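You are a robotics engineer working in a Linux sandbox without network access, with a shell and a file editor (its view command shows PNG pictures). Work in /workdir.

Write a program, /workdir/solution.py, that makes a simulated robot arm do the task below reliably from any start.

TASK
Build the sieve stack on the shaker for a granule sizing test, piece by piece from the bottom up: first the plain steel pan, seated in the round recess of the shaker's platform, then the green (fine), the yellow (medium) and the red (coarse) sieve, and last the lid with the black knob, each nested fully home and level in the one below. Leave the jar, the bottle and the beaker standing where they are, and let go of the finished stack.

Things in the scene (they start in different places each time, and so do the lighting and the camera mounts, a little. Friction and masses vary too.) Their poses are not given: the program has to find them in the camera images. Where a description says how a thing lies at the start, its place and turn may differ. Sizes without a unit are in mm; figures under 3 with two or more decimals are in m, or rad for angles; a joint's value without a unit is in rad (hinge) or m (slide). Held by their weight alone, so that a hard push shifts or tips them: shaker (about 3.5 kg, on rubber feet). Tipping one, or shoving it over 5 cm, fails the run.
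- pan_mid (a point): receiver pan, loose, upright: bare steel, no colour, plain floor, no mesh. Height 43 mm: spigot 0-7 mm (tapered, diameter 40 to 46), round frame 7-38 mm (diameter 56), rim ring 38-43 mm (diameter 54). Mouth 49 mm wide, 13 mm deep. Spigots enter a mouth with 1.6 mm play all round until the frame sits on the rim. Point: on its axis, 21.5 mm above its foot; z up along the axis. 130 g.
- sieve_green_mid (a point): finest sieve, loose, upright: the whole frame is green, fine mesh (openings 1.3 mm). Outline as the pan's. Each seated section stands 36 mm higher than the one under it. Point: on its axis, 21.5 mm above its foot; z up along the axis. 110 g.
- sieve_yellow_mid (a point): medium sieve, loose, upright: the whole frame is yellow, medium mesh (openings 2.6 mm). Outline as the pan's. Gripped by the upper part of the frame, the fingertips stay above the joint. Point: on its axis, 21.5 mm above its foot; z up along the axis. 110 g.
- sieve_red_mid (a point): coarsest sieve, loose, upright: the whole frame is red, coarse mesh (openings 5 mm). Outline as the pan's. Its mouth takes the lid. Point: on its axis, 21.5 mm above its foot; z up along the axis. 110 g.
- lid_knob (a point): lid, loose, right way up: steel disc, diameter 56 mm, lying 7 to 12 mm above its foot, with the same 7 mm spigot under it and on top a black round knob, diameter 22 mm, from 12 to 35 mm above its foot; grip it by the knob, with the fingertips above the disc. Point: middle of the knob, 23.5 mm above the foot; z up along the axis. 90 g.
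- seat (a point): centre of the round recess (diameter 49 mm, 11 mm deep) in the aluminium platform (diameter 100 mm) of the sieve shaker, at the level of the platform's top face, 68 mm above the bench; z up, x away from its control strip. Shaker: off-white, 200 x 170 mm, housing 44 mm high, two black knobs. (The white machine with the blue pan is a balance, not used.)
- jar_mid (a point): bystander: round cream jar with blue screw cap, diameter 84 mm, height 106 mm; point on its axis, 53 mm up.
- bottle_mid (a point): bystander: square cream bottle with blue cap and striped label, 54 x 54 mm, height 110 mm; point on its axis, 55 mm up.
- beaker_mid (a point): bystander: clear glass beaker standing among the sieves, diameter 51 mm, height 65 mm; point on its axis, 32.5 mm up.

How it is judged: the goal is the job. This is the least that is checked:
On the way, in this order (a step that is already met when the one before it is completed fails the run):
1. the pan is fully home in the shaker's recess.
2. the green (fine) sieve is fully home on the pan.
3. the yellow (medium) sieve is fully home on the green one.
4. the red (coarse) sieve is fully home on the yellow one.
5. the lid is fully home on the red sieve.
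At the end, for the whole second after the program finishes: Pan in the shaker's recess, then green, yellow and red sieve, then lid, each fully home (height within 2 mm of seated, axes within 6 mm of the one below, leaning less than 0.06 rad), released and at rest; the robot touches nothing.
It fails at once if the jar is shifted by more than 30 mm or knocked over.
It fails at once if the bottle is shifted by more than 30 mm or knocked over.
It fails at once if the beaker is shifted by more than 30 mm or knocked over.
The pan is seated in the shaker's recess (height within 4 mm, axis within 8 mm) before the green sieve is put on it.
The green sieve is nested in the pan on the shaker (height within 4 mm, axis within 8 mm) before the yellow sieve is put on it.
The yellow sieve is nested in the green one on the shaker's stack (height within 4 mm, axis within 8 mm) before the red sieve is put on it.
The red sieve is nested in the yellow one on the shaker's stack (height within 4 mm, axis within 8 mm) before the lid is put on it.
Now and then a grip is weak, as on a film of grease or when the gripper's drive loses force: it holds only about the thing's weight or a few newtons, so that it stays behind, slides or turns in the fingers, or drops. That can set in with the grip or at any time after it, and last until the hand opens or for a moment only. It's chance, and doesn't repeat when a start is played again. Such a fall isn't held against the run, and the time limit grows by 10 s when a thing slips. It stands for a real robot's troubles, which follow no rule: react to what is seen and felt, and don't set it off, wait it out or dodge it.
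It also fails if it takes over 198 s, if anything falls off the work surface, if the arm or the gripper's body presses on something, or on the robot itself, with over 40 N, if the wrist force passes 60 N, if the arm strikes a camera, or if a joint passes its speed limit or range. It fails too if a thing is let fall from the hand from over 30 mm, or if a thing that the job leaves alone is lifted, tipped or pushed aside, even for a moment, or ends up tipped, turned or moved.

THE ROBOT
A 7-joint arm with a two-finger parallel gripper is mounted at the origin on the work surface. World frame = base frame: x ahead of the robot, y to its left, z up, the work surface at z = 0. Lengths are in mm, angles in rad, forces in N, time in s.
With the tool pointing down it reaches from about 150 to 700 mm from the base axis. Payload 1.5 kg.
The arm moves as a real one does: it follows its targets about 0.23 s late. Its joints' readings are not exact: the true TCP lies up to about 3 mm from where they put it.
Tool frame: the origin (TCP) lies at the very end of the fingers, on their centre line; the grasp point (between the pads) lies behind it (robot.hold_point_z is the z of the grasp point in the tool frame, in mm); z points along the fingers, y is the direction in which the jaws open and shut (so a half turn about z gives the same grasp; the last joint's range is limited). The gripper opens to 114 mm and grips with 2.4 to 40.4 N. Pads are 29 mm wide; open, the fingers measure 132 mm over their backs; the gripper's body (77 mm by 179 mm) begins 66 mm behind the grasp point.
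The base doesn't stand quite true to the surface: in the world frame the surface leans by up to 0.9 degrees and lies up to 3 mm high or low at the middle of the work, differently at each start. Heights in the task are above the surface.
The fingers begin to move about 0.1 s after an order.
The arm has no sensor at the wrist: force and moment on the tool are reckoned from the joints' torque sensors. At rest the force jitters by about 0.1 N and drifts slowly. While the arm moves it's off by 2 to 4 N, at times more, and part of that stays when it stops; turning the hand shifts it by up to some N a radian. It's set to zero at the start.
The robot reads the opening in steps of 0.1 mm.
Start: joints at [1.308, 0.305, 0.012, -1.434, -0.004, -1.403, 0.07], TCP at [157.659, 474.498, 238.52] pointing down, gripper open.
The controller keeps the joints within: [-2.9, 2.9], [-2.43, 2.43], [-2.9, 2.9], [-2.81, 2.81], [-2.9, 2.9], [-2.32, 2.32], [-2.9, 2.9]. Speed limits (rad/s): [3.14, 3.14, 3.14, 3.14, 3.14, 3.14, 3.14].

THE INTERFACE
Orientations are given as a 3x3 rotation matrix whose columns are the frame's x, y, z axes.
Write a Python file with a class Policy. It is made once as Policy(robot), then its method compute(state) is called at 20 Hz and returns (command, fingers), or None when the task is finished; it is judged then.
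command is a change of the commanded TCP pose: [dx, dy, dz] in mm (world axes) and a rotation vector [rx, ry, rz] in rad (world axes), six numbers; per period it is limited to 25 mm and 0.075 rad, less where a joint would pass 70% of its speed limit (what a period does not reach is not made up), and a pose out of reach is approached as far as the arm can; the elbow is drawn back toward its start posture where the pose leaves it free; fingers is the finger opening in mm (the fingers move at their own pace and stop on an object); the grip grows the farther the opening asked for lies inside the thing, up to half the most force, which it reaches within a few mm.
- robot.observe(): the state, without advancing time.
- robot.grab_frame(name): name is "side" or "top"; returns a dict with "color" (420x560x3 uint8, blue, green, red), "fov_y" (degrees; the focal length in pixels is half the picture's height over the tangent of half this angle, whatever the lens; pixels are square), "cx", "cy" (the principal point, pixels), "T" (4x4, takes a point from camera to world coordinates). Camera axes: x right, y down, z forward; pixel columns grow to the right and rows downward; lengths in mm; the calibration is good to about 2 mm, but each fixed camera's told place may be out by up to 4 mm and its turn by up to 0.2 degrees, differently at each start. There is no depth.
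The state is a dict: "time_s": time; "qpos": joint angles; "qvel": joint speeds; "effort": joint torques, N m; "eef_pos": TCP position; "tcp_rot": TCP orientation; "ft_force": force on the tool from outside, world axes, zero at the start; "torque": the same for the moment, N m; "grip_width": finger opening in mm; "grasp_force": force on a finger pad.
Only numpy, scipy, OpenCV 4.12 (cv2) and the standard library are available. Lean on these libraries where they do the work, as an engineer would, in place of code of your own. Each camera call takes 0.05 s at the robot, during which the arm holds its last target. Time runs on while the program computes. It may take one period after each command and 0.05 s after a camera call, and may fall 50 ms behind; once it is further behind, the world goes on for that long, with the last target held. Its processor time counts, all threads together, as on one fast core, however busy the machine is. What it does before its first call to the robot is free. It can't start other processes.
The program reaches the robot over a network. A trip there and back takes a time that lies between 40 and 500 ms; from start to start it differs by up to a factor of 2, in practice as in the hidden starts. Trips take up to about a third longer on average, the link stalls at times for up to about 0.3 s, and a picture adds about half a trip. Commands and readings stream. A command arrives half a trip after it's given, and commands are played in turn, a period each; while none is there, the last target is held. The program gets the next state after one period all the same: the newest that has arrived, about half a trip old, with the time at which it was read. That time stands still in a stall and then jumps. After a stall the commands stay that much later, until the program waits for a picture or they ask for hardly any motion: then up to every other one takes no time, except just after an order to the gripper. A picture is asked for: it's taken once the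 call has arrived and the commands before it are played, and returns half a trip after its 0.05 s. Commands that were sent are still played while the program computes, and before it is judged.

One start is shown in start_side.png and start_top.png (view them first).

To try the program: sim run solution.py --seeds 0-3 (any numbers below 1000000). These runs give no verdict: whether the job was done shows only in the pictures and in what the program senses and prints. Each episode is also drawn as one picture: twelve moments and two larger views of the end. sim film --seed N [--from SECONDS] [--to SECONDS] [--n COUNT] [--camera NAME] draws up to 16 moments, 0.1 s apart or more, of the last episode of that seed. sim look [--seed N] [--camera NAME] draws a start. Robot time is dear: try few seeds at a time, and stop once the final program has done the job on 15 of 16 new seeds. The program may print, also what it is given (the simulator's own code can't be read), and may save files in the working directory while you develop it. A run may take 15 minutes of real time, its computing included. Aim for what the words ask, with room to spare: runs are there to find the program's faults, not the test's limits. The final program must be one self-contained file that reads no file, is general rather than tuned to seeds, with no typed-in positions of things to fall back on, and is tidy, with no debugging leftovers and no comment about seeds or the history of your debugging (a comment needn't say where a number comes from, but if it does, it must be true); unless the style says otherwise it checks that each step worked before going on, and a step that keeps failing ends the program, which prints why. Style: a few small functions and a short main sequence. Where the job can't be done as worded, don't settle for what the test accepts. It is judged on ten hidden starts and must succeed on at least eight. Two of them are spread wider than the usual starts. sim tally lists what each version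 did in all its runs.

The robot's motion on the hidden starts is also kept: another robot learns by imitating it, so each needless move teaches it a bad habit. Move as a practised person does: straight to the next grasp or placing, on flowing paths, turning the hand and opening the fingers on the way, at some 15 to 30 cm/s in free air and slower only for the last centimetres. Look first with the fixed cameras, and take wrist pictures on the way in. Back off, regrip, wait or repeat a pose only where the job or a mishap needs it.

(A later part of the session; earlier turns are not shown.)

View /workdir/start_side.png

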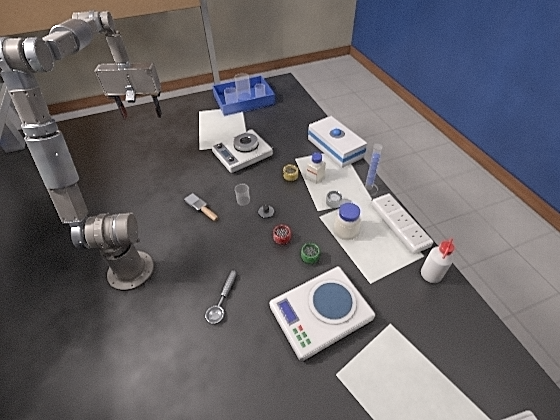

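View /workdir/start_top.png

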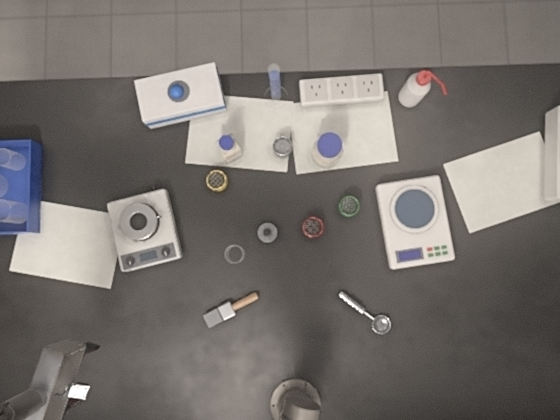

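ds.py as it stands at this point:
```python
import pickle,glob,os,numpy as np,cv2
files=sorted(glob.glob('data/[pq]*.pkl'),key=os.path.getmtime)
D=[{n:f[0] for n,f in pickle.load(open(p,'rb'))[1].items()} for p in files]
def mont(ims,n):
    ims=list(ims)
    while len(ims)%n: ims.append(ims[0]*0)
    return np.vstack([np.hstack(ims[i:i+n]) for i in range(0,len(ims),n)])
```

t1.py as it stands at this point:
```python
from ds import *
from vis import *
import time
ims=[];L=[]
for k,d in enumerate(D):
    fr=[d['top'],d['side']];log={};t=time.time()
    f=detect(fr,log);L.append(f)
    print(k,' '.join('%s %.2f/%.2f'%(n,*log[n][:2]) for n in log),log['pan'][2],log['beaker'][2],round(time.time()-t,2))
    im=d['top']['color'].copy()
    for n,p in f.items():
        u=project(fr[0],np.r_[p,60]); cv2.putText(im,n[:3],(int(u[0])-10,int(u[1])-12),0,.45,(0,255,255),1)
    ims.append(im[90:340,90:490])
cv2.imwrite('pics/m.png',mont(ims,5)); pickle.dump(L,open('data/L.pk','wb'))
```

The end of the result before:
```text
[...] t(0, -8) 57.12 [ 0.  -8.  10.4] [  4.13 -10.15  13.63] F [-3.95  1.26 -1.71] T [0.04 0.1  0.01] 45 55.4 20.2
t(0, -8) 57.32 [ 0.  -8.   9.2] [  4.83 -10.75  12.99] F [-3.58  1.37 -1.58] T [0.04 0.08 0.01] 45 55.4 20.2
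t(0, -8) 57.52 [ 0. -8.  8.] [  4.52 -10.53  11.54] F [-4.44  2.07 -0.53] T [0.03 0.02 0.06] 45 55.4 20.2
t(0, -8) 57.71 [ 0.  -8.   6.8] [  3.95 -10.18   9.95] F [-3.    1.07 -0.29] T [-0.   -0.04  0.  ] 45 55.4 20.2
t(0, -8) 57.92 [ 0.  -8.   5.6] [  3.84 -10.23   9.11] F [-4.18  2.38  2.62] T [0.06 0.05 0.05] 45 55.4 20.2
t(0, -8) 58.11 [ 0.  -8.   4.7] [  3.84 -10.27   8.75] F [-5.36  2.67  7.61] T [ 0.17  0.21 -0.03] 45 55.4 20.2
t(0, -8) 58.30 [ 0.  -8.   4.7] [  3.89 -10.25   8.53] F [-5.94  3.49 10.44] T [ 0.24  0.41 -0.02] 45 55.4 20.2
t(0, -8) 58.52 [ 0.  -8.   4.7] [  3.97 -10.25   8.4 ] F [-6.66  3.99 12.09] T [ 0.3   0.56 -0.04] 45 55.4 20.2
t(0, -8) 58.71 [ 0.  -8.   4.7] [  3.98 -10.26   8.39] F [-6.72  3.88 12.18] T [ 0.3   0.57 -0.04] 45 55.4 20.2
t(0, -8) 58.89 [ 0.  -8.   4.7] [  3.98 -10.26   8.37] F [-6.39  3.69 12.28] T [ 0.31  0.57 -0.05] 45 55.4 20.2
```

```bash
cd /workdir; cat > kin.py <<'E'
import pickle,numpy as np,itertools,cv2
from scipy.spatial.transform import Rotation as Ro
np.set_printoptions(suppress=True,linewidth=200,precision=4)
log,q,pics=pickle.load(open('data/exp.pk','rb'))
print(log[0][3]['tcp_rot'],log[150][3]['tcp_rot'],log[150][3]['qpos'],log[270][3]['tcp_rot'],log[270][3]['qpos'],sep='\n')
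S=[l[3] for l in log[:270:3]];Q=np.array([s['qpos'] for s in S]);P=np.array([s['eef_pos'] for s in S]);Z=np.array([s['tcp_rot'][:,2] for s in S])
for sg in itertools.product((1,-1),repeat=3):
    R=Ro.identity(len(Q));Rs=[]
    for j in range(6):
        R=R*Ro.from_rotvec(Q[:,j:j+1]*([0,0,1] if j%2==0 else [0,sg[j//2],0]));Rs.append(R.as_matrix())
    A=np.stack([Rs[0][:,:,2],Rs[2][:,:,2],Rs[2][:,:,0],Rs[4][:,:,2],Rs[4][:,:,0],Rs[5][:,:,2]],-1).reshape(-1,6)
    x=np.linalg.lstsq(A,P.ravel(),rcond=None)[0];print(sg,x,np.std(A@x-P.ravel()),abs(Rs[5][:,:,2]-Z).max())
from ds import D
a=cv2.resize(D[3]['side']['color'][30:140,70:190],None,fx=6,fy=6,interpolation=cv2.INTER_CUBIC)
b=cv2.resize(pics[0][1]['color'][215:325,235:355],None,fx=6,fy=6,interpolation=cv2.INTER_CUBIC)
c=cv2.resize(pics[0][0]['color'][200:310,340:460],None,fx=6,fy=6,interpolation=cv2.INTER_CUBIC)
cv2.imwrite('pics/m.png',np.hstack([a,b,c]))
E
python3 kin.py
```

View /workdir/pics/m.png

View /workdir/pics/film_23_1.png

```text
[[ 0.3126  0.9499 -0.0052]
 [ 0.9499 -0.3126  0.0037]
 [ 0.0019 -0.0061 -1.    ]]
[[ 1.     -0.0029 -0.0018]
 [-0.0029 -1.     -0.006 ]
 [-0.0017  0.006  -1.    ]]
[-0.0641  0.6763 -0.0362 -1.4942  0.02   -0.9728 -0.1008]
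[[ 1.     -0.0029 -0.0012]
 [-0.0029 -1.     -0.0064]
 [-0.0012  0.0064 -1.    ]]
[-0.5421  0.4309 -0.049  -1.6736  0.0168 -1.0351 -0.5923]
(1, 1, 1) [-118.3265  552.5479  730.5854  376.4144 -138.2149  -25.8212] 17.35354457076688 0.9849536931689608
(1, 1, -1) [  21.9494  301.7626  846.5625  491.3419  156.3537 -161.1078] 17.271354162651445 1.999579920395976
(1, -1, 1) [-111.1245  325.4108   -2.6051  366.7689  -89.5605   19.4871] 17.18202531503383 1.9442064450514835
(1, -1, -1) [4540.3483  426.7059  -13.4958  359.1394  -50.7331 4702.0484] 10.263627792635964 5.551115123125783e-16
(-1, 1, 1) [-3397.5324  -191.8033  -539.2965  -846.0309  -307.8837 -3787.3784] 79.56579115193888 0.02325272501585074
(-1, 1, -1) [ 1297.1402  -129.6273  -238.2925  -779.78   -2401.9319  1402.6   ] 22.250828675910142 1.9442064450514835
(-1, -1, 1) [ 2541.0783 -4676.3276  -699.9349  1076.5888 -4335.6918 -2275.9943] 70.67855853016214 1.999579920395976
(-1, -1, -1) [ 1075.7674 -2005.2435   336.5784   230.5432   179.8792 -1254.3639] 25.460176562717614 0.992566514999929
```

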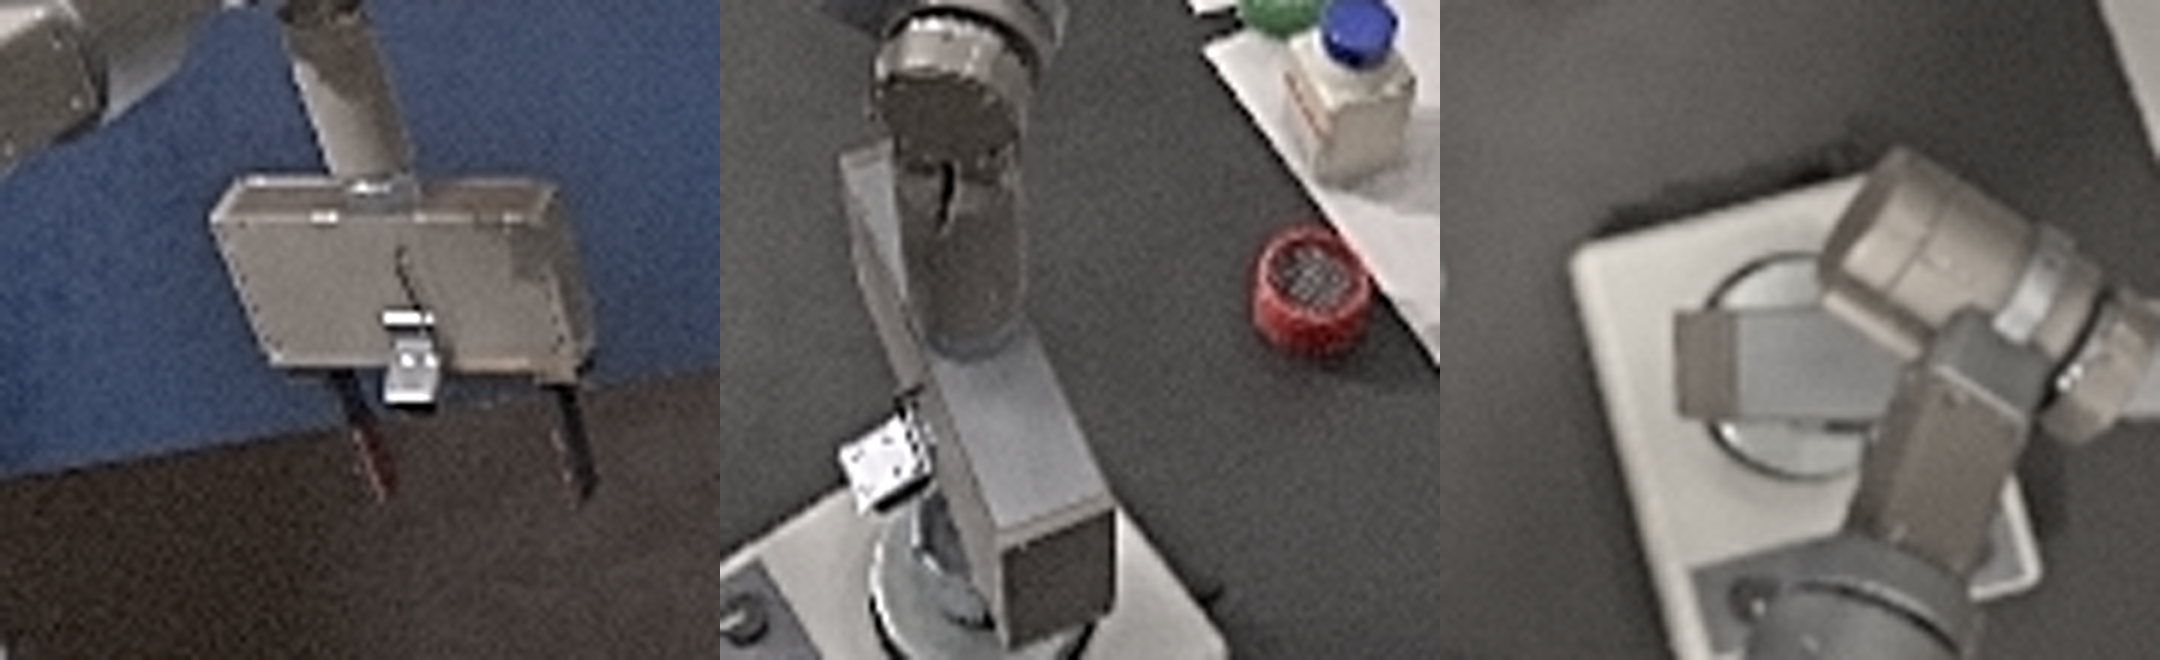

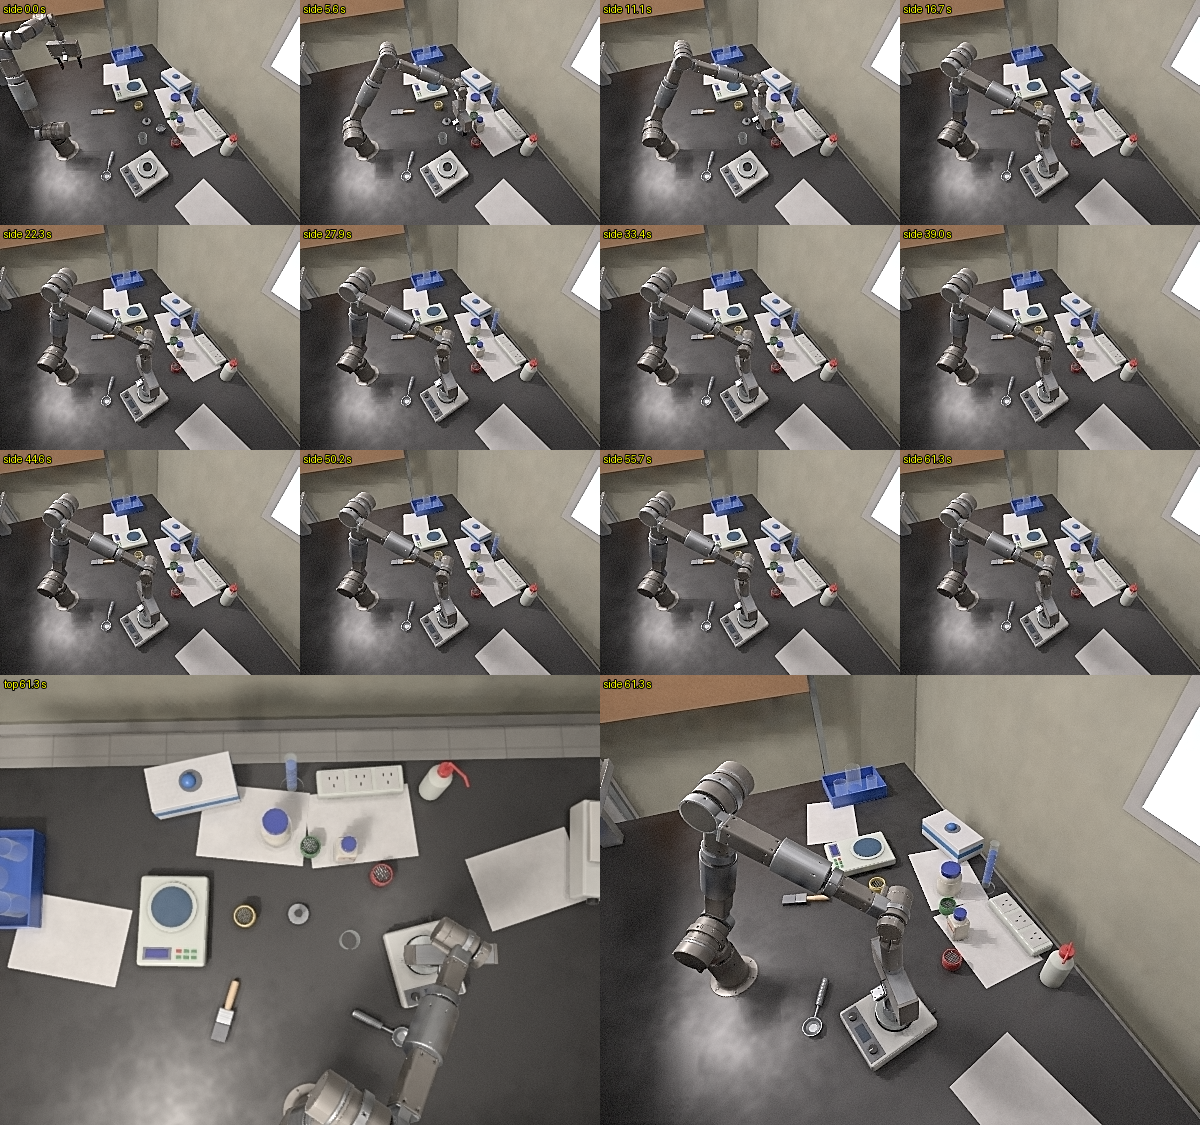

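```bash
cd /workdir; cat > solution.py <<'E'
"""Build the sieve stack on the shaker: pan, green, yellow and red sieve, lid.

Both fixed cameras locate everything once. Each piece is then carried over, pressed home by feel and
checked by the height at which it comes to bear. After a slip the cameras are asked again.
Lengths are in mm, angles in rad, forces in N. A thing's "foot" is the lowest point of its axis.
"""
from collections import deque, namedtuple
from functools import lru_cache

import cv2
import numpy as np
from scipy import ndimage
from scipy.optimize import least_squares
from scipy.spatial import ConvexHull
from scipy.spatial.transform import Rotation

cv2.setNumThreads(1)

# ------------------------------------------------------------------------------------------ the things

ORDER = ("pan", "green", "yellow", "red", "lid")
SPIGOT, PITCH, HOUSING, PLATFORM = 7, 36, 44, 68
CAPTURE = 4.6  # a spigot this far off centre still enters the mouth
# Radius and height as an obstacle; "seat" stands for the shaker's platform.
SIZE = {"pan": (28, 43), "green": (28, 43), "yellow": (28, 43), "red": (28, 43), "lid": (28, 35),
        "seat": (56, PLATFORM), "jar": (42, 106), "bottle": (38, 110), "beaker": (26, 65)}
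# Visible surfaces in painting order: radius, bottom, top, whether it shows only through the one before.
SECTION = [(28, 7, 38, False), (27, 43, 43, False), (24.5, 43, 43, False), (21, 30, 30, True)]
SHAPE = {"pan": SECTION, "green": SECTION, "yellow": SECTION, "red": SECTION,
         "lid": [(28, 7, 12, False), (28, 12, 12, False), (11, 12, 35, False)],
         "seat": [(24.5, PLATFORM, PLATFORM, False)],
         "jar": [(32, 90, 106, False), (32, 106, 106, False)],
         "bottle": [(18, 93, 110, False), (18, 110, 110, False)]}
# The least likeness that counts as a sighting, in the order of the search.
LEAST_SCORE = {"seat": .2, "jar": .2, "bottle": .2, "red": .12, "yellow": .08, "green": .09,
               "lid": .25, "pan": .35, "beaker": 0}
UP = np.array([0., 0., 1.])


class Mishap(Exception):
    """A step went wrong; another look and another try may put it right."""


class GiveUp(Exception):
    """The job cannot go on."""


# ---------------------------------------------------------------------------------------------- vision

CELL = 2.5
GRID = np.stack(np.meshgrid(np.arange(100, 900, CELL), np.arange(-640, 640, CELL), indexing="ij"), -1)


def focal(frame):
    return frame["color"].shape[0] / 2 / np.tan(np.radians(frame["fov_y"]) / 2)


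def project(frame, points):
    local = (points - frame["T"][:3, 3]) @ frame["T"][:3, :3]
    return local[..., :2] / local[..., 2:] * focal(frame) + (frame["cx"], frame["cy"])


def plan_view(frame, z):
    """The picture redrawn on GRID for things at height z, as the square root of its brightness."""
    T, f = frame["T"], focal(frame)
    lens = np.array([[f, 0, frame["cx"]], [0, f, frame["cy"]], [0, 0, 1]])
    cells = np.column_stack([(0, CELL, 0), (CELL, 0, 0), np.r_[GRID[0, 0], z] - T[:3, 3]])
    return cv2.warpPerspective(np.sqrt(frame["color"].astype(np.float32)), lens @ T[:3, :3].T @ cells,
                               GRID.shape[1::-1], flags=cv2.INTER_LINEAR | cv2.WARP_INVERSE_MAP,
                               borderMode=cv2.BORDER_REPLICATE)


def band_mean(image, inner, outer, weight=np.ones_like):
    """Mean over an annulus round every cell, weighted by a function of the bearing."""
    reach = int(outer / CELL) + 1
    x, y = np.mgrid[-reach:reach + 1, -reach:reach + 1] * CELL
    r = np.hypot(x, y)
    band = np.clip((outer - r) / CELL + .5, 0, 1) * (np.clip((r - inner) / CELL + .5, 0, 1) if inner else 1)
    kernel = band / band.sum() * weight(np.arctan2(y, x))
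    padded = cv2.copyMakeBorder(image, *[reach] * 4, cv2.BORDER_REPLICATE)
    return cv2.matchTemplate(padded, kernel.astype(np.float32), cv2.TM_CCORR)


def ring_score(view, radius):
    """How well edges of either sign follow a circle round every cell, from 0 to 1."""
    gx, gy = cv2.Scharr(view, -1, 0, 1) / 32, cv2.Scharr(view, -1, 1, 0) / 32
    xx, yy, xy = (cv2.transform(a, np.ones((1, 3))) for a in (gx * gx, gy * gy, gx * gy))
    norm = xx + yy + .1
    return np.clip(band_mean((xx - yy) / norm, radius - 2, radius + 2, lambda a: np.cos(2 * a))
                   + band_mean(2 * xy / norm, radius - 2, radius + 2, lambda a: np.sin(2 * a)), 0, 1)


def tint(view, colour):
    """How clearly every cell has this colour, from 0 to 1."""
    b, g, r = cv2.split(view)
    strength = {"green": (g - np.maximum(b, r)) / .6, "yellow": (g - b - .7 * abs(r - g)) / 1.2,
                "red": (r - g - abs(g - b)) / 1.2, "blue": (b - g - 2 * abs(g - r)) / 1.5}[colour]
    return np.clip(strength - .3, 0, 1)


def likeness(frames, names, level=0):
    """For each name, a map of how well both cameras agree that it stands at a cell, `level` high."""
    @lru_cache(None)
    def views(z):
        return [plan_view(frame, level + z) for frame in frames]

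    @lru_cache(None)
    def ring(z, radius):
        return both(*(ring_score(view, radius) for view in views(z)))

    def both(top, side):
        return np.sqrt(np.maximum(top, 0) * np.maximum(cv2.dilate(side, np.ones((5, 5))), 0))

    def grey(z):
        return cv2.cvtColor(views(z)[0], cv2.COLOR_BGR2GRAY)

    def dark_centre(z, centre, surround):
        return np.tanh(np.maximum(band_mean(grey(z), *surround) - band_mean(grey(z), 0, centre), 0))

    def colour_band(z, colour, band, surround):
        return both(*(band_mean(t, *band) - band_mean(t, *surround) for t in (tint(v, colour) for v in views(z))))

    def spoon():
        return 2 * np.maximum(cv2.dilate(ring(12, 24) * ring(12, 13), np.ones((7, 7))) - .2, 0)

    def score(name):
        if name == "seat":
            return ring(66, 24.5) * ring(66, 50) * dark_centre(66, 21, (28, 46))
        if name in ("jar", "bottle"):
            cap = SHAPE[name][0][0]
            return ring(108, cap) * colour_band(108, "blue", (0, cap - 1), (cap + 5, cap + 18))
        if name == "lid":
            return ring(12, 28) * np.sqrt(ring(33, 11)) * dark_centre(33, 9, (16, 24))
        if name == "pan":
            darkest_near = cv2.erode(band_mean(grey(33), 0, 4), np.ones((31, 31)))
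            return (ring(43, 26.5) - spoon()) * np.tanh((band_mean(grey(33), 0, 18) - darkest_near) / 1.5)
        if name == "beaker":
            return np.sqrt(ring(66, 25) * ring_score(views(2)[0], 25)) - spoon()
        return ring(43, 26.5) * colour_band(43, name, (22, 28), (38, 50))

    return {name: score(name) for name in names}


def distance_from(point):
    return np.hypot(GRID[..., 0] - point[0], GRID[..., 1] - point[1])


def best_cell(score):
    cell = np.unravel_index(np.argmax(score), score.shape)
    return score[cell], GRID[cell]


def fit_outline(frame, name, foot):
    """Slide a drawing of the thing, in whatever shades suit best, until it matches the picture."""
    shape, eye, coloured = SHAPE[name], frame["T"][:3, 3], name not in ("pan", "lid", "seat")
    middle = foot + UP * (shape[0][1] + shape[0][2]) / 2
    pixel, centre = np.linalg.norm(middle - eye) / focal(frame), project(frame, middle).round()
    reach = int((shape[0][0] + 28) / pixel)
    dv, du = np.mgrid[-reach:reach + 1, -reach:reach + 1]
    rays = np.dstack([du + centre[0] - frame["cx"], dv + centre[1] - frame["cy"],
                      np.full(du.shape, focal(frame))]) @ frame["T"][:3, :3].T
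    slope = (rays[..., 0] + 1j * rays[..., 1]) / rays[..., 2]  # places in the plane are complex numbers

    def pixels_inside(xy, radius, bottom, top):
        off = complex(*(eye[:2] - xy)) + slope * (foot[2] - eye[2])
        off = off + slope * np.clip(-(off / slope).real, bottom, top)
        return (radius - abs(off)) / pixel / np.hypot(1, (slope * off.conj()).real / abs(off))

    near = np.max([pixels_inside(foot[:2], *surface[:3]) for surface in shape], 0) > -3
    patch = cv2.cvtColor(cv2.getRectSubPix(frame["color"], du.shape, tuple(centre)), cv2.COLOR_BGR2YCrCb)
    values = patch[near][:, 1:] - 128. if coloured else patch[near][:, :1] - 0.
    bearing = np.arctan2(du, dv)[near]
    waves = np.column_stack([np.cos(k * bearing - phase) for k in range(2 if coloured else 5) for phase in (0, 1.57)])

    def misfit(xy):
        layers, cover = [np.ones(du.shape)], 1
        for *surface, through in shape:
            cover = np.minimum(.5 + .5 * np.tanh(pixels_inside(xy, *surface) / .4), cover if through else 1)
            layers = [np.clip(sum(layers[i:]) - cover, 0, layer) for i, layer in enumerate(layers)] + [cover]
        layers = cv2.GaussianBlur(np.dstack(layers), (0, 0), 1.7 if coloured else .6)[near]
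        basis = np.c_[layers[:, :1] * waves, layers[:, 1:]]
        shades = np.linalg.solve(basis.T @ basis + .01 * np.eye(basis.shape[1]), basis.T @ values)
        return (values - basis @ shades).ravel()

    fit = least_squares(misfit, foot[:2], loss="soft_l1", f_scale=6, max_nfev=12, xtol=1e-4, ftol=1e-4)
    return np.r_[fit.x, foot[2]]


def sight(frames, name, foot):
    """The pixel of the top of the thing's axis in each picture."""
    return [project(f, fit_outline(f, name, fit_outline(f, name, foot)) + UP * SIZE[name][1]) for f in frames]


def bundle_adjust(frames, rough):
    """Refine camera poses, the bench's plane and the things' places together; return poses and feet."""
    names = list(SHAPE)
    seen = np.array([sight(frames, name, rough[name]) for name in names])
    noise = np.array([[(.2, .2), (.25, .5 if SHAPE[name] is SECTION else .25)] for name in names])
    heights = np.array([UP * SIZE[name][1] for name in names])
    spread = np.r_[np.tile([2, 2, 2, .0015, .0015, .0015], 2), 2, .007, .007]  # two cameras, then the plane

    def unpack(v):
        errors, xy = v[:15] * spread, v[15:].reshape(-1, 2)
        poses = [frame["T"].copy() for frame in frames]
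        for T, error in zip(poses, errors[:12].reshape(2, 6)):
            T[:3, :3], T[:3, 3] = Rotation.from_rotvec(error[3:]).as_matrix() @ T[:3, :3], T[:3, 3] + error[:3]
        return poses, np.c_[xy, errors[12] + (xy - xy.mean(0)) @ errors[13:]]

    def misfit(v):
        poses, feet = unpack(v)
        drawn = np.stack([project(dict(frame, T=T), feet + heights) for frame, T in zip(frames, poses)], 1)
        error = ((drawn - seen) / noise).ravel()
        return np.r_[v[:15], error / (1 + (error / 2) ** 2) ** .25]

    poses, feet = unpack(least_squares(misfit, np.r_[np.zeros(15), np.ravel([rough[n][:2] for n in names])]).x)
    return poses, dict(zip(names, feet))


class Scene:
    """Where everything stands."""

    def __init__(self, robot):
        self.robot, self.stacked = robot, []
        frames = [robot.grab_frame(name) for name in ("top", "side")]
        rough, free = {}, np.ones(GRID.shape[:2], bool)
        for name, score in likeness(frames, LEAST_SCORE).items():
            value, xy = best_cell(score * free * (distance_from((0, 0)) < (780 if name in ORDER else 1000)))
            if value < LEAST_SCORE[name]:
                raise GiveUp(f"the cameras do not show the {name}")
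            rough[name] = np.r_[xy, 0]
            free &= distance_from(xy) > (140 if name == "seat" else SIZE[name][0] + 18)
        self.poses, refined = bundle_adjust(frames, rough)
        self.feet = rough | refined
        grey = cv2.cvtColor(plan_view(frames[0], HOUSING), cv2.COLOR_BGR2GRAY)
        self.white = GRID[grey > .85 * np.percentile(grey, 92)]  # machine housings, or only paper

    def home(self):
        """The foot of the next piece once it is seated."""
        return self.feet["seat"] + UP * (PLATFORM - SPIGOT + PITCH * len(self.stacked))

    def obstacles(self, but=None):
        """Place, radius and top of each thing."""
        return [(foot[:2], SIZE[name][0], foot[2] + SIZE[name][1]) for name, foot in self.feet.items() if name != but]

    def find_again(self, name, near):
        """Look for a piece round the given place: on the bench, the shaker or the stack."""
        frames = [dict(self.robot.grab_frame(camera), T=T) for camera, T in zip(("top", "side"), self.poses)]
        seat, home = self.feet["seat"], self.home()
        on_bench = distance_from(near) < 200
        for xy, radius, _ in self.obstacles(but=name):
            on_bench &= distance_from(xy) > radius + 12
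        supports = [(0, on_bench & (distance_from(seat) > 95)),
                    (seat[2] + HOUSING, abs(distance_from(seat) - 100) < 30),
                    (seat[2] + PLATFORM, distance_from(seat) < 55),
                    (home[2], distance_from(seat) < 12),
                    (home[2] + SPIGOT, distance_from(seat) < 30)]
        found = [(*best_cell(likeness(frames, [name], level)[name] * where), level) for level, where in supports]
        value, xy, level = max(found, key=lambda f: f[0])
        if value < LEAST_SCORE[name]:
            raise GiveUp(f"the {name} piece is nowhere to be seen upright")
        rough, height = np.r_[xy, level], UP * SIZE[name][1]
        seen = sight(frames, name, rough)
        self.feet[name] = least_squares(
            lambda foot: np.r_[np.ravel([project(f, foot + height) for f in frames]) - np.ravel(seen),
                               .08 * (foot[2] - level)], rough).x


# -------------------------------------------------------------------------------------------- planning

GRIP_HEIGHT = 19  # of the fingertips above a piece's foot
CRUISE = 105      # least height of the fingertips in transit


def grip_width(name):
    return 22 if name == "lid" else 56


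def open_width(name):
    return grip_width(name) + 21


def choose_yaw(scene, name, usual):
    """The turn of the hand nearest the usual one that keeps it clear of the piece's neighbours."""
    foot = scene.feet[name]
    yaws = np.linspace(-1.7, 1.7, 69)
    # Fingers, body and bracket as boxes: centre in x, half sizes in x and y, height above the fingertips.
    boxes = [(0, 16, open_width(name) / 2 + 11, 0), (0, 39, 90, 77), (-45, 45, 25, 60)]

    def gap(points, box):
        local = np.exp(-1j * yaws[:, None]) * ((np.atleast_2d(points) - foot[:2]) @ (1, 1j))
        return np.hypot(np.maximum(abs(local.real - box[0]) - box[1], 0), np.maximum(abs(local.imag) - box[2], 0))

    cost = 25 * abs(yaws - usual) + 8 * abs(yaws)
    for xy, radius, top in scene.obstacles(but=name):
        for box in boxes:
            if top + 8 > foot[2] + GRIP_HEIGHT + box[3] and np.linalg.norm(xy - foot[:2]) > 40:
                cost += np.maximum(20 - (gap(xy, box)[:, 0] - radius), 0) ** 2
    white = scene.white[abs(np.linalg.norm(scene.white - foot[:2], axis=1) - 60) < 15]
    cost += np.minimum((gap(white, boxes[0]) < 16).sum(1), 40)
    return yaws[np.argmin(cost)]


def overpass(start, goal, obstacles, hang):
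    """Corners of the lowest arch from above `start` to above `goal` that clears everything on the way."""
    share = np.linspace(0, 1, 41)
    line = start + share[:, None] * (goal - start)
    need = np.maximum(line[:, 2] + 25 * (share == 1), CRUISE)
    for xy, radius, top in obstacles:
        gap = np.linalg.norm(line[:, :2] - xy, axis=1) - radius
        need = np.maximum.reduce([need, (gap < 50) * (top + hang + 28), (gap < 110) * (top - 45)])
    corners = np.sort(ConvexHull(np.r_[np.c_[share, need], [(.5, -1000)]]).vertices)[:-1]
    return np.c_[line[corners, :2], need[corners]]


Touch = namedtuple("Touch", "aim at side")  # where it was aimed, where it bore, toward which side it bore


def next_aim(expected, misses):
    """Where the mouth most likely is, given the touches that landed on its rim."""
    spots = expected + np.mgrid[-14:14.1:.5, -14:14.1:.5].transpose(1, 2, 0)
    chance = np.exp(-((spots - expected) ** 2).sum(2) / (2 * 4 ** 2))
    for miss in misses:
        off = miss.at[:2] - spots
        apart = np.linalg.norm(off, axis=2) + 1e-6
        chance *= (apart > CAPTURE - .5) * np.exp(2.5 * off @ miss.side / apart)
    chance = ndimage.gaussian_filter(chance, 4)
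    return spots[np.unravel_index(np.argmax(chance), chance.shape)]


# ---------------------------------------------------------------------------------------------- motion

PERIOD = .05
START_TCP = (157.659, 474.498, 238.52)  # the controller's first target
FAST, SLOW, TURN_RATE = 270, 90, 1.2
WRENCH_LEVER = .185  # m from the spigot up to the point that the moments refer to


class Hand:
    """Motions as generators that yield one command a period."""

    def __init__(self, state):
        self.target, self.yaw = np.array(START_TCP), np.arctan2(state["tcp_rot"][1, 0], state["tcp_rot"][0, 0])
        self.fingers, self.held_width = state["grip_width"], 0
        self.history = deque([state], 40)

    @property
    def state(self):
        return self.history[-1]

    @property
    def position(self):
        return self.state["eef_pos"]

    def is_still(self, seconds, key="eef_pos", within=.2):
        earlier = [s for s in self.history if s["time_s"] <= self.state["time_s"] - seconds]
        return bool(earlier) and np.linalg.norm(self.state[key] - earlier[-1][key]) < within

    def step(self, target=None, yaw=None):
        target, yaw = self.target if target is None else target, self.yaw if yaw is None else yaw
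        command = np.r_[target - self.target, 0, 0, yaw - self.yaw]
        self.target, self.yaw = target, yaw
        yield command, self.fingers
        if self.state["grip_width"] < self.held_width - 4:
            raise Mishap("it slipped out of the fingers")

    def wait(self, done, seconds):
        for _ in range(round(seconds / PERIOD)):
            if done():
                return True
            yield from self.step()
        return done()

    def follow(self, legs, blend=.6):
        """Flow through (point, yaw, speed) legs, the corners rounded over `blend` seconds."""
        poses, times = [np.r_[self.target, self.yaw]], [0]
        for point, yaw, speed in legs:
            length, turn = np.linalg.norm(point - poses[-1][:3]), abs(yaw - poses[-1][3])
            times.append(times[-1] + max(length / speed, turn / TURN_RATE, 1e-3))
            poses.append(np.r_[point, yaw])
        ticks = np.arange(PERIOD - blend / 2, times[-1] + blend / 2, PERIOD)
        path = np.column_stack([np.interp(ticks, times, column) for column in np.transpose(poses)])
        window = np.hanning(round(blend / PERIOD) + 1)
        for pose in ndimage.convolve1d(path, window / window.sum(), axis=0, mode="nearest"):
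            yield from self.step(pose[:3], pose[3])

    def travel(self, goal, yaw, obstacles, opening=None):
        """Up, over the obstacles while turning and setting the fingers, and down to the goal."""
        start = self.target
        arch = overpass(start, goal, obstacles, GRIP_HEIGHT if self.held_width else 0)
        run = np.linalg.norm(arch[:, :2] - start[:2], axis=1)
        yaws = self.yaw + (yaw - self.yaw) * np.r_[run[:-1] / max(run[-1], 1), 1]
        legs = [(start + UP * min(20, arch[0, 2] - start[2]), self.yaw, SLOW * 1.4)]
        legs += [(corner, turn, FAST) for corner, turn in zip(arch, yaws)]
        legs += [(goal + UP * 20, yaw, FAST * .8), (goal, yaw, SLOW)]
        for command in self.follow(legs):
            if opening and np.linalg.norm(self.target[:2] - start[:2]) > min(80, run[-1] / 2):
                self.fingers = opening
            yield command

    def settle(self):
        """Wait until the arm is at its target, making up any motion that the controller left out."""
        def arrived():
            return np.linalg.norm(self.position - self.target) < 3

        for _ in range(3):
            yield from self.wait(lambda: arrived() or self.is_still(.3), 2)
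            if arrived():
                return
            goal, self.target = self.target, self.position.copy()
            yield from self.follow([(goal, self.yaw, SLOW)], .3)
        raise Mishap("the arm does not get there")

    def close_on(self, width):
        """Grip a thing of this width; a grip that is felt to be weak is made afresh."""
        for _ in range(3):
            self.fingers = width - 8
            firm = yield from self.wait(lambda: self.state["grasp_force"] > 14
                                        and self.state["grip_width"] < width + 2, 1.5)
            if abs(self.state["grip_width"] - width) > 3:
                raise Mishap(f"the fingers closed to {self.state['grip_width']:.0f} mm")
            if firm:
                self.held_width = width
                return
            yield from self.open_to(width + 12)
        raise Mishap("the grip stays weak")

    def open_to(self, width):
        self.fingers, self.held_width = width, 0
        if not (yield from self.wait(lambda: self.state["grip_width"] > width - 12, 3)):
            raise GiveUp("the fingers do not open")

    def press(self, home_z):
        """Lower the piece, yielding sideways to the taper, until it bears; None if nothing resists.

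        The target is never far below the measured height, which bounds the force however late readings come.
        """
        aim = self.target[:2].copy()
        unloaded = deque((np.r_[s["ft_force"], s["torque"]] for s in self.history), 12)
        for _ in range(round(10 / PERIOD)):
            wrench, above = np.r_[self.state["ft_force"], self.state["torque"]], self.position[2] - home_z
            fx, fy, fz, mx, my, _ = wrench - np.median(unloaded, 0)
            if fz < 2 and above > SPIGOT + 3:
                unloaded.append(wrench)
            if above < -SPIGOT:
                return None
            if fz > 5 and self.is_still(.15 if above < 2 else .5):
                side = np.array([-my - WRENCH_LEVER * fx, mx - WRENCH_LEVER * fy]) * 1000 / fz
                return Touch(aim, self.position.copy(), side / max(np.linalg.norm(side), 15))
            target = self.target.copy()
            if fz > 3 and above < SPIGOT + 6:
                target[:2] += .15 * (self.position[:2] - target[:2])
                target[:2] = np.clip(target[:2], aim - 5, aim + 5)
            lead = np.interp(above, (SPIGOT + 2, SPIGOT + 12), (5, 10))
            wanted = np.interp(fz, (3, 8, 11, 20), (1.2, 0, 0, -1))
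            target[2] -= min(wanted, max(target[2] - self.position[2] + lead, 0))
            yield from self.step(target)
        return None


# --------------------------------------------------------------------------------------------- the job

class Policy:
    def __init__(self, robot):
        self.robot = robot
        self.hand = Hand(robot.observe())
        self.grip_yaw = 0
        self.offset = np.zeros(3)  # from where the cameras put the stack to where the hand has felt it
        self.job = self.build_stack()

    def compute(self, state):
        self.hand.history.append(state)
        try:
            return next(self.job, None)
        except GiveUp as reason:
            print(f"Stopped: {reason}.")
            return None

    def build_stack(self):
        self.scene = Scene(self.robot)
        for name in ORDER:
            yield from self.add_piece(name)
            self.scene.feet[name] = self.scene.home()
            self.scene.stacked.append(name)
        yield from self.hand.follow([(self.hand.target + UP * 60, self.hand.yaw, FAST / 2)])
        print("The stack is complete.")

    def add_piece(self, name):
        for _ in range(5):
            try:
                hang = yield from self.pick(name)
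                yield from self.seat(name, hang)
                yield from self.release(name)
                return
            except Mishap as mishap:
                print(f"{name}: {mishap} at {self.hand.state['time_s']:.1f} s")
                if (yield from self.look_again(name)):
                    return
        raise GiveUp(f"five tries did not seat the {name} piece")

    def pick(self, name):
        """Grip the piece; return how far its foot hangs below the fingertips."""
        hand, scene = self.hand, self.scene
        foot = scene.feet[name]
        if np.linalg.norm(foot[:2] - scene.home()[:2]) < 40:
            foot = foot + self.offset
        self.grip_yaw = choose_yaw(scene, name, self.grip_yaw)
        yield from hand.travel(foot + UP * GRIP_HEIGHT, self.grip_yaw, scene.obstacles(), open_width(name))
        yield from hand.settle()
        yield from hand.close_on(grip_width(name))
        return hand.position[2] - foot[2]

    def seat(self, name, hang):
        """Carry the piece over and press it home; from a landing on the rim, hop toward the mouth."""
        hand, scene = self.hand, self.scene
        home = scene.home() + self.offset + UP * hang
        yield from hand.travel(home + UP * (SPIGOT + 14), hand.yaw, scene.obstacles(but=name))
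        touches = []
        for _ in range(6):
            touch = yield from hand.press(home[2])
            if touch is None:
                raise Mishap("it gave way in the fingers")
            inside = [t for t in touches + [touch] if self.is_inside(t, touches + [touch], home[2])]
            if inside and inside[-1] is touch:
                print(f"{name}: home at {hand.state['time_s']:.1f} s, {np.round(touch.at - home, 1)} mm from the aim")
                self.offset += np.clip(touch.at - home, -8, 8) * (1, 1, .5 if scene.stacked else 1)
                return
            print(f"{name}: bears {touch.at[2] - home[2]:.1f} mm high")
            touches.append(touch)
            aim = inside[-1].at[:2] if inside else next_aim(home[:2], touches)
            clear = touch.at[2] + (5 if inside else SPIGOT + 3)
            yield from hand.follow([(np.r_[touch.at[:2], clear], hand.yaw, 50), (np.r_[aim, clear], hand.yaw, 30)], .3)
            yield from hand.wait(lambda: hand.position[2] > clear - 2.5, 1)
        raise Mishap("it does not go in")

    @staticmethod
    def is_inside(touch, touches, home_z):
        """It is as low as expected, or well below another touch, or the taper led two aims to the same place."""
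        return touch.at[2] < home_z + 3 or any(
            other.at[2] > touch.at[2] + 4.5
            or np.linalg.norm(other.aim - touch.aim) > np.linalg.norm((other.at - touch.at)[:2]) + 2
            and other.at[2] > touch.at[2] - 1 for other in touches)

    def release(self, name):
        """Take the load off the piece while the fingers open."""
        self.hand.fingers, self.hand.held_width = open_width(name), 0
        yield from self.hand.step(self.hand.position.copy())
        yield from self.hand.open_to(open_width(name))

    def look_again(self, name):
        """Draw back out of the cameras' view and find the piece; True if it is home after all."""
        hand, scene = self.hand, self.scene
        lost_at = hand.position.copy()
        if hand.state["grip_width"] > grip_width(name) - 4:
            yield from self.release(name)
        hand.held_width = 0
        aside = np.array([np.clip(lost_at[0] - 230, 200, 400), np.clip(lost_at[1], -200, 200), 170])
        yield from hand.travel(aside, hand.yaw, scene.obstacles(), open_width(name))
        yield from hand.wait(lambda: np.linalg.norm(hand.position - aside) < 20, 1)
        scene.find_again(name, lost_at)
        off = scene.feet[name] - scene.home()
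        print(f"{name}: seen {np.round(off)} mm from its place")
        return np.linalg.norm(off[:2]) < 3 and off[2] < 2.5
E
cat > t5.py <<'E'
from ds import *
import solution as S,time
class R:
    def __init__(s,d): s.d=d
    def grab_frame(s,n): return s.d[n]
L=pickle.load(open('data/L.pk','rb'))
for k,d in enumerate(D):
    t=time.time();sc=S.Scene(R(d));t=time.time()-t
    M=S.likeness([d['top'],d['side']],S.LEAST_SCORE);out=[]
    free=S.distance_from((0,0))<1000
    for n in M:
        m=M[n]*free*(S.distance_from((0,0))<(780 if n in S.ORDER else 1000));a=m.max();free&=S.distance_from(sc.feet[n])>(140 if n=='seat' else S.SIZE[n][0]+18);out.append('%s %.2f/%.2f'%(n[:3],a,(m*free).max()))
    y=0;Y=[]
    for n in S.ORDER:
        y=S.choose_yaw(sc,n,y);Y.append(round(float(y),2));sc.feet[n]=sc.home();sc.stacked.append(n)
    print(k,'%.1f'%t,*out,Y,[n for n in ('beaker','seat','jar','bottle') if np.linalg.norm(sc.feet[n][:2]-L[k][n])>12])
E
OPENBLAS_NUM_THREADS=1 python3 t5.py
```

```text
0 3.5 sea 0.71/0.11 jar 0.54/0.12 bot 0.55/0.01 red 0.49/0.01 yel 0.31/0.02 gre 0.21/0.05 lid 0.49/0.23 pan 0.59/0.33 bea 0.74/0.33 [0.0, 0.75, 0.75, 0.75, 0.75] []
1 1.4 sea 0.69/0.10 jar 0.69/0.16 bot 0.84/0.05 red 0.57/0.02 yel 0.29/0.05 gre 0.51/0.05 lid 0.56/0.20 pan 0.68/0.36 bea 0.75/0.38 [0.0, 0.0, 0.2, 0.0, 0.0] []
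2 1.4 sea 0.70/0.08 jar 0.78/0.14 bot 0.77/0.04 red 0.71/0.03 yel 0.42/0.03 gre 0.52/0.04 lid 0.52/0.15 pan 0.70/0.39 bea 0.68/0.34 [0.95, 0.95, 0.95, 0.95, 0.05] []
3 1.4 sea 0.59/0.10 jar 0.80/0.14 bot 0.70/0.14 red 0.63/0.02 yel 0.35/0.05 gre 0.51/0.05 lid 0.63/0.17 pan 0.74/0.40 bea 0.69/0.36 [0.0, 0.0, 0.0, 0.0, 0.2] []
4 1.4 sea 0.76/0.12 jar 0.86/0.14 bot 0.69/0.10 red 0.70/0.02 yel 0.36/0.05 gre 0.47/0.05 lid 0.59/0.16 pan 0.68/0.38 bea 0.67/0.39 [0.0, 0.0, 0.0, 0.0, 0.0] []
5 1.3 sea 0.75/0.07 jar 0.41/0.10 bot 0.60/0.01 red 0.61/0.05 yel 0.35/0.04 gre 0.58/0.05 lid 0.57/0.18 pan 0.67/0.38 bea 0.47/0.35 [0.0, -0.3, -0.25, -0.25, -0.25] []
6 0.9 sea 0.55/0.07 jar 0.65/0.13 bot 0.69/0.13 red 0.39/0.02 yel 0.32/0.08 gre 0.28/0.05 lid 0.71/0.14 pan 0.72/0.40 bea 0.76/0.38 [-0.65, 0.9, 0.2, 0.2, 0.2] []
7 0.9 sea 0.64/0.13 jar 0.72/0.13 bot 0.60/0.11 red 0.58/0.01 yel 0.40/0.02 gre 0.38/0.05 lid 0.51/0.19 pan 0.64/0.37 bea 0.71/0.32 [0.0, 0.05, 0.05, 0.05, 0.05] []
8 0.9 sea 0.68/0.07 jar 0.74/0.12 bot 0.70/0.06 red 0.66/0.02 yel 0.32/0.01 gre 0.44/0.05 lid 0.61/0.17 pan 0.67/0.44 bea 0.62/0.32 [0.0, 0.7, 0.7, 0.7, 0.7] []
9 1.2 sea 0.72/0.13 jar 0.82/0.15 bot 0.71/0.01 red 0.55/0.01 yel 0.37/0.04 gre 0.25/0.04 lid 0.43/0.17 pan 0.67/0.34 bea 0.65/0.33 [0.0, -0.55, -0.55, -0.05, -0.05] []
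10 1.7 sea 0.44/0.10 jar 0.85/0.13 bot 0.79/0.07 red 0.43/0.02 yel 0.28/0.00 gre 0.32/0.04 lid 0.69/0.22 pan 0.62/0.39 bea 0.69/0.33 [0.2, 0.2, 0.2, 0.2, 0.2] []
11 1.5 sea 0.60/0.13 jar 0.78/0.12 bot 0.72/0.13 red 0.49/0.01 yel 0.45/0.05 gre 0.53/0.05 lid 0.61/0.22 pan 0.73/0.39 bea 0.68/0.35 [0.0, 0.0, 0.0, 0.0, 0.0] []
12 1.2 sea 0.80/0.11 jar 0.78/0.17 bot 0.74/0.03 red 0.56/0.01 yel 0.39/0.02 gre 0.58/0.04 lid 0.48/0.19 pan 0.71/0.41 bea 0.72/0.38 [0.0, 0.0, -0.15, -0.15, -0.15] []
13 1.2 sea 0.70/0.11 jar 0.78/0.13 bot 0.79/0.01 red 0.63/0.02 yel 0.41/0.01 gre 0.52/0.02 lid 0.59/0.11 pan 0.61/0.42 bea 0.46/0.35 [-0.1, -0.1, 0.05, 0.05, 0.05] []
14 1.3 sea 0.68/0.08 jar 0.76/0.12 bot 0.60/0.01 red 0.58/0.01 yel 0.36/0.01 gre 0.48/0.03 lid 0.78/0.16 pan 0.74/0.39 bea 0.69/0.31 [-0.05, -0.05, -0.05, -0.05, -0.05] []
15 1.1 sea 0.65/0.08 jar 0.68/0.15 bot 0.67/0.06 red 0.49/0.02 yel 0.35/0.02 gre 0.33/0.03 lid 0.58/0.16 pan 0.74/0.35 bea 0.71/0.33 [0.0, 0.0, 0.7, 0.7, 0.7] []
16 0.9 sea 0.73/0.08 jar 0.62/0.15 bot 0.74/0.04 red 0.62/0.01 yel 0.44/0.02 gre 0.54/0.03 lid 0.54/0.17 pan 0.69/0.39 bea 0.36/0.32 [0.0, 0.0, 0.0, 0.0, 0.0] ['beaker']
17 1.8 sea 0.69/0.11 jar 0.79/0.15 bot 0.73/0.06 red 0.61/0.02 yel 0.29/0.02 gre 0.47/0.07 lid 0.54/0.18 pan 0.68/0.35 bea 0.74/0.32 [0.0, 0.0, -0.05, 0.25, 0.25] []
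18 0.9 sea 0.71/0.08 jar 0.79/0.16 bot 0.75/0.10 red 0.62/0.01 yel 0.35/0.05 gre 0.57/0.05 lid 0.61/0.29 pan 0.68/0.41 bea 0.49/0.36 [0.0, 0.1, 0.1, 0.1, 0.1] []
19 0.8 sea 0.74/0.07 jar 0.63/0.18 bot 0.74/0.04 red 0.52/0.03 yel 0.33/0.02 gre 0.30/0.03 lid 0.77/0.20 pan 0.73/0.39 bea 0.70/0.35 [0.0, -0.4, -0.4, -0.1, -0.1] []
20 0.7 sea 0.67/0.12 jar 0.78/0.16 bot 0.68/0.00 red 0.59/0.02 yel 0.41/0.00 gre 0.50/0.05 lid 0.52/0.23 pan 0.65/0.41 bea 0.76/0.33 [0.0, 0.0, 0.0, 0.0, 0.0] []
21 0.9 sea 0.59/0.12 jar 0.39/0.09 bot 0.38/0.09 red 0.61/0.02 yel 0.24/0.05 gre 0.40/0.06 lid 0.74/0.13 pan 0.61/0.37 bea 0.57/0.33 [0.0, 0.0, -1.3, -1.3, -0.85] []
```

```bash
cd /workdir; cat > dev_tail.py <<'E'


import pickle
_Base = Policy
class _Rec:
    def __init__(s, r): s.r, s.fr = r, []
    def observe(s): return s.r.observe()
    def grab_frame(s, n):
        f = s.r.grab_frame(n); s.fr.append(f); return f
class Policy(_Base):
    def __init__(s, robot):
        s.rec = _Rec(robot); super().__init__(s.rec); s.log = []
    def compute(s, state):
        try:
            out = super().compute(state)
        except Exception:
            import traceback; print(traceback.format_exc()); out = None
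        s.log.append((s.hand.target.copy(), s.hand.fingers, state))
        if out is None:
            k = int(s.rec.fr[0]['T'][2, 3] * 1000); print('log', k)
            pickle.dump((s.log, s.rec.fr), open('logs/%d.pk' % k, 'wb'))
        return out
E
mkdir -p logs; cat > go.sh <<'E'
cd /workdir; cat solution.py dev_tail.py > dev.py; sim run dev.py --seeds $1
E
time bash go.sh 0-3
```

```text
seed 0: ran (73.7 s, 0.75 s of it while the program computed)
  peaks (forces smoothed over 0.04 s; joint_speed as a share of its limit): {'wrist_N': 23.47, 'joint_speed': 0.21}
  printed:
    pan: home at 10.9 s, [ 2.2 -1.4 -6.4] mm from the aim
    green: bears 8.0 mm high
    green: bears 14.6 mm high
    green: home at 25.6 s, [-0.  -1.   7.9] mm from the aim
    yellow: bears 3.3 mm high
    yellow: bears 9.9 mm high
    yellow: home at 42.0 s, [ 0.8 -0.6  3.3] mm from the aim
    red: bears 5.2 mm high
    red: bears 10.9 mm high
    red: home at 61.5 s, [0.8 0.7 5.1] mm from the aim
    lid: home at 70.7 s, [ 0.1 -0.1 -0.8] mm from the aim
    The stack is complete.
    log 1244908
seed 1: ran (51.56 s, 1.57 s of it while the program computed)
  peaks (forces smoothed over 0.04 s; joint_speed as a share of its limit): {'wrist_N': 18.74, 'joint_speed': 0.21}
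  printed:
    pan: home at 11.1 s, [ 0.3 -0.2  1.4] mm from the aim
    green: home at 20.6 s, [ 0.1 -0.1  0.9] mm from the aim
    yellow: home at 30.6 s, [ 0.1 -0.2 -1.1] mm from the aim
    red: home at 38.6 s, [ 0.5 -0.4  0.4] mm from the aim
    lid: home at 48.5 s, [ 0.8 -0.7 -1. ] mm from the aim
    The stack is complete.
    log 1266462
seed 2: ran (77.27 s, 1.17 s of it while the program computed)
  peaks (forces smoothed over 0.04 s; joint_speed as a share of its limit): {'wrist_N': 16.81, 'joint_speed': 0.23}
  printed:
    pan: bears 3.5 mm high
    pan: bears 10.3 mm high
    pan: home at 17.6 s, [-0.6 -1.2  3.6] mm from the aim
    green: home at 27.7 s, [ 0.  -0.  -0.2] mm from the aim
    yellow: home at 38.0 s, [ 0.  -0.1 -0.8] mm from the aim
    red: bears 4.1 mm high
    red: bears 7.1 mm high
    red: bears 3.9 mm high
    red: bears 6.8 mm high
    red: bears 9.2 mm high
    red: home at 65.5 s, [ 3.8 -5.   3.8] mm from the aim
    lid: home at 74.2 s, [ 0.1 -0.1 -3.5] mm from the aim
    The stack is complete.
    log 1267226
seed 3: ran (58.94 s, 0.95 s of it while the program computed)
  peaks (forces smoothed over 0.04 s; joint_speed as a share of its limit): {'wrist_N': 15.21, 'joint_speed': 0.23}
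  printed:
    pan: home at 11.7 s, [-0.1  0.4 -1.4] mm from the aim
    green: home at 21.4 s, [ 0.5 -0.1 -1.9] mm from the aim
    yellow: home at 33.0 s, [-0.1  0.1 -0.9] mm from the aim
    red: home at 44.9 s, [-0.1  0.2 -1.7] mm from the aim
    lid: home at 55.8 s, [-0.1  0.1  0.5] mm from the aim
    The stack is complete.
    log 1265133
seed 0 drawn, picture: /workdir/pics/film_27_0.png
seed 1 drawn, picture: /workdir/pics/film_27_1.png
seed 2 drawn, picture: /workdir/pics/film_27_2.png
seed 3 drawn, picture: /workdir/pics/film_27_3.png
4 run

real	3m35.639s
user	0m0.050s
sys	0m0.070s
```

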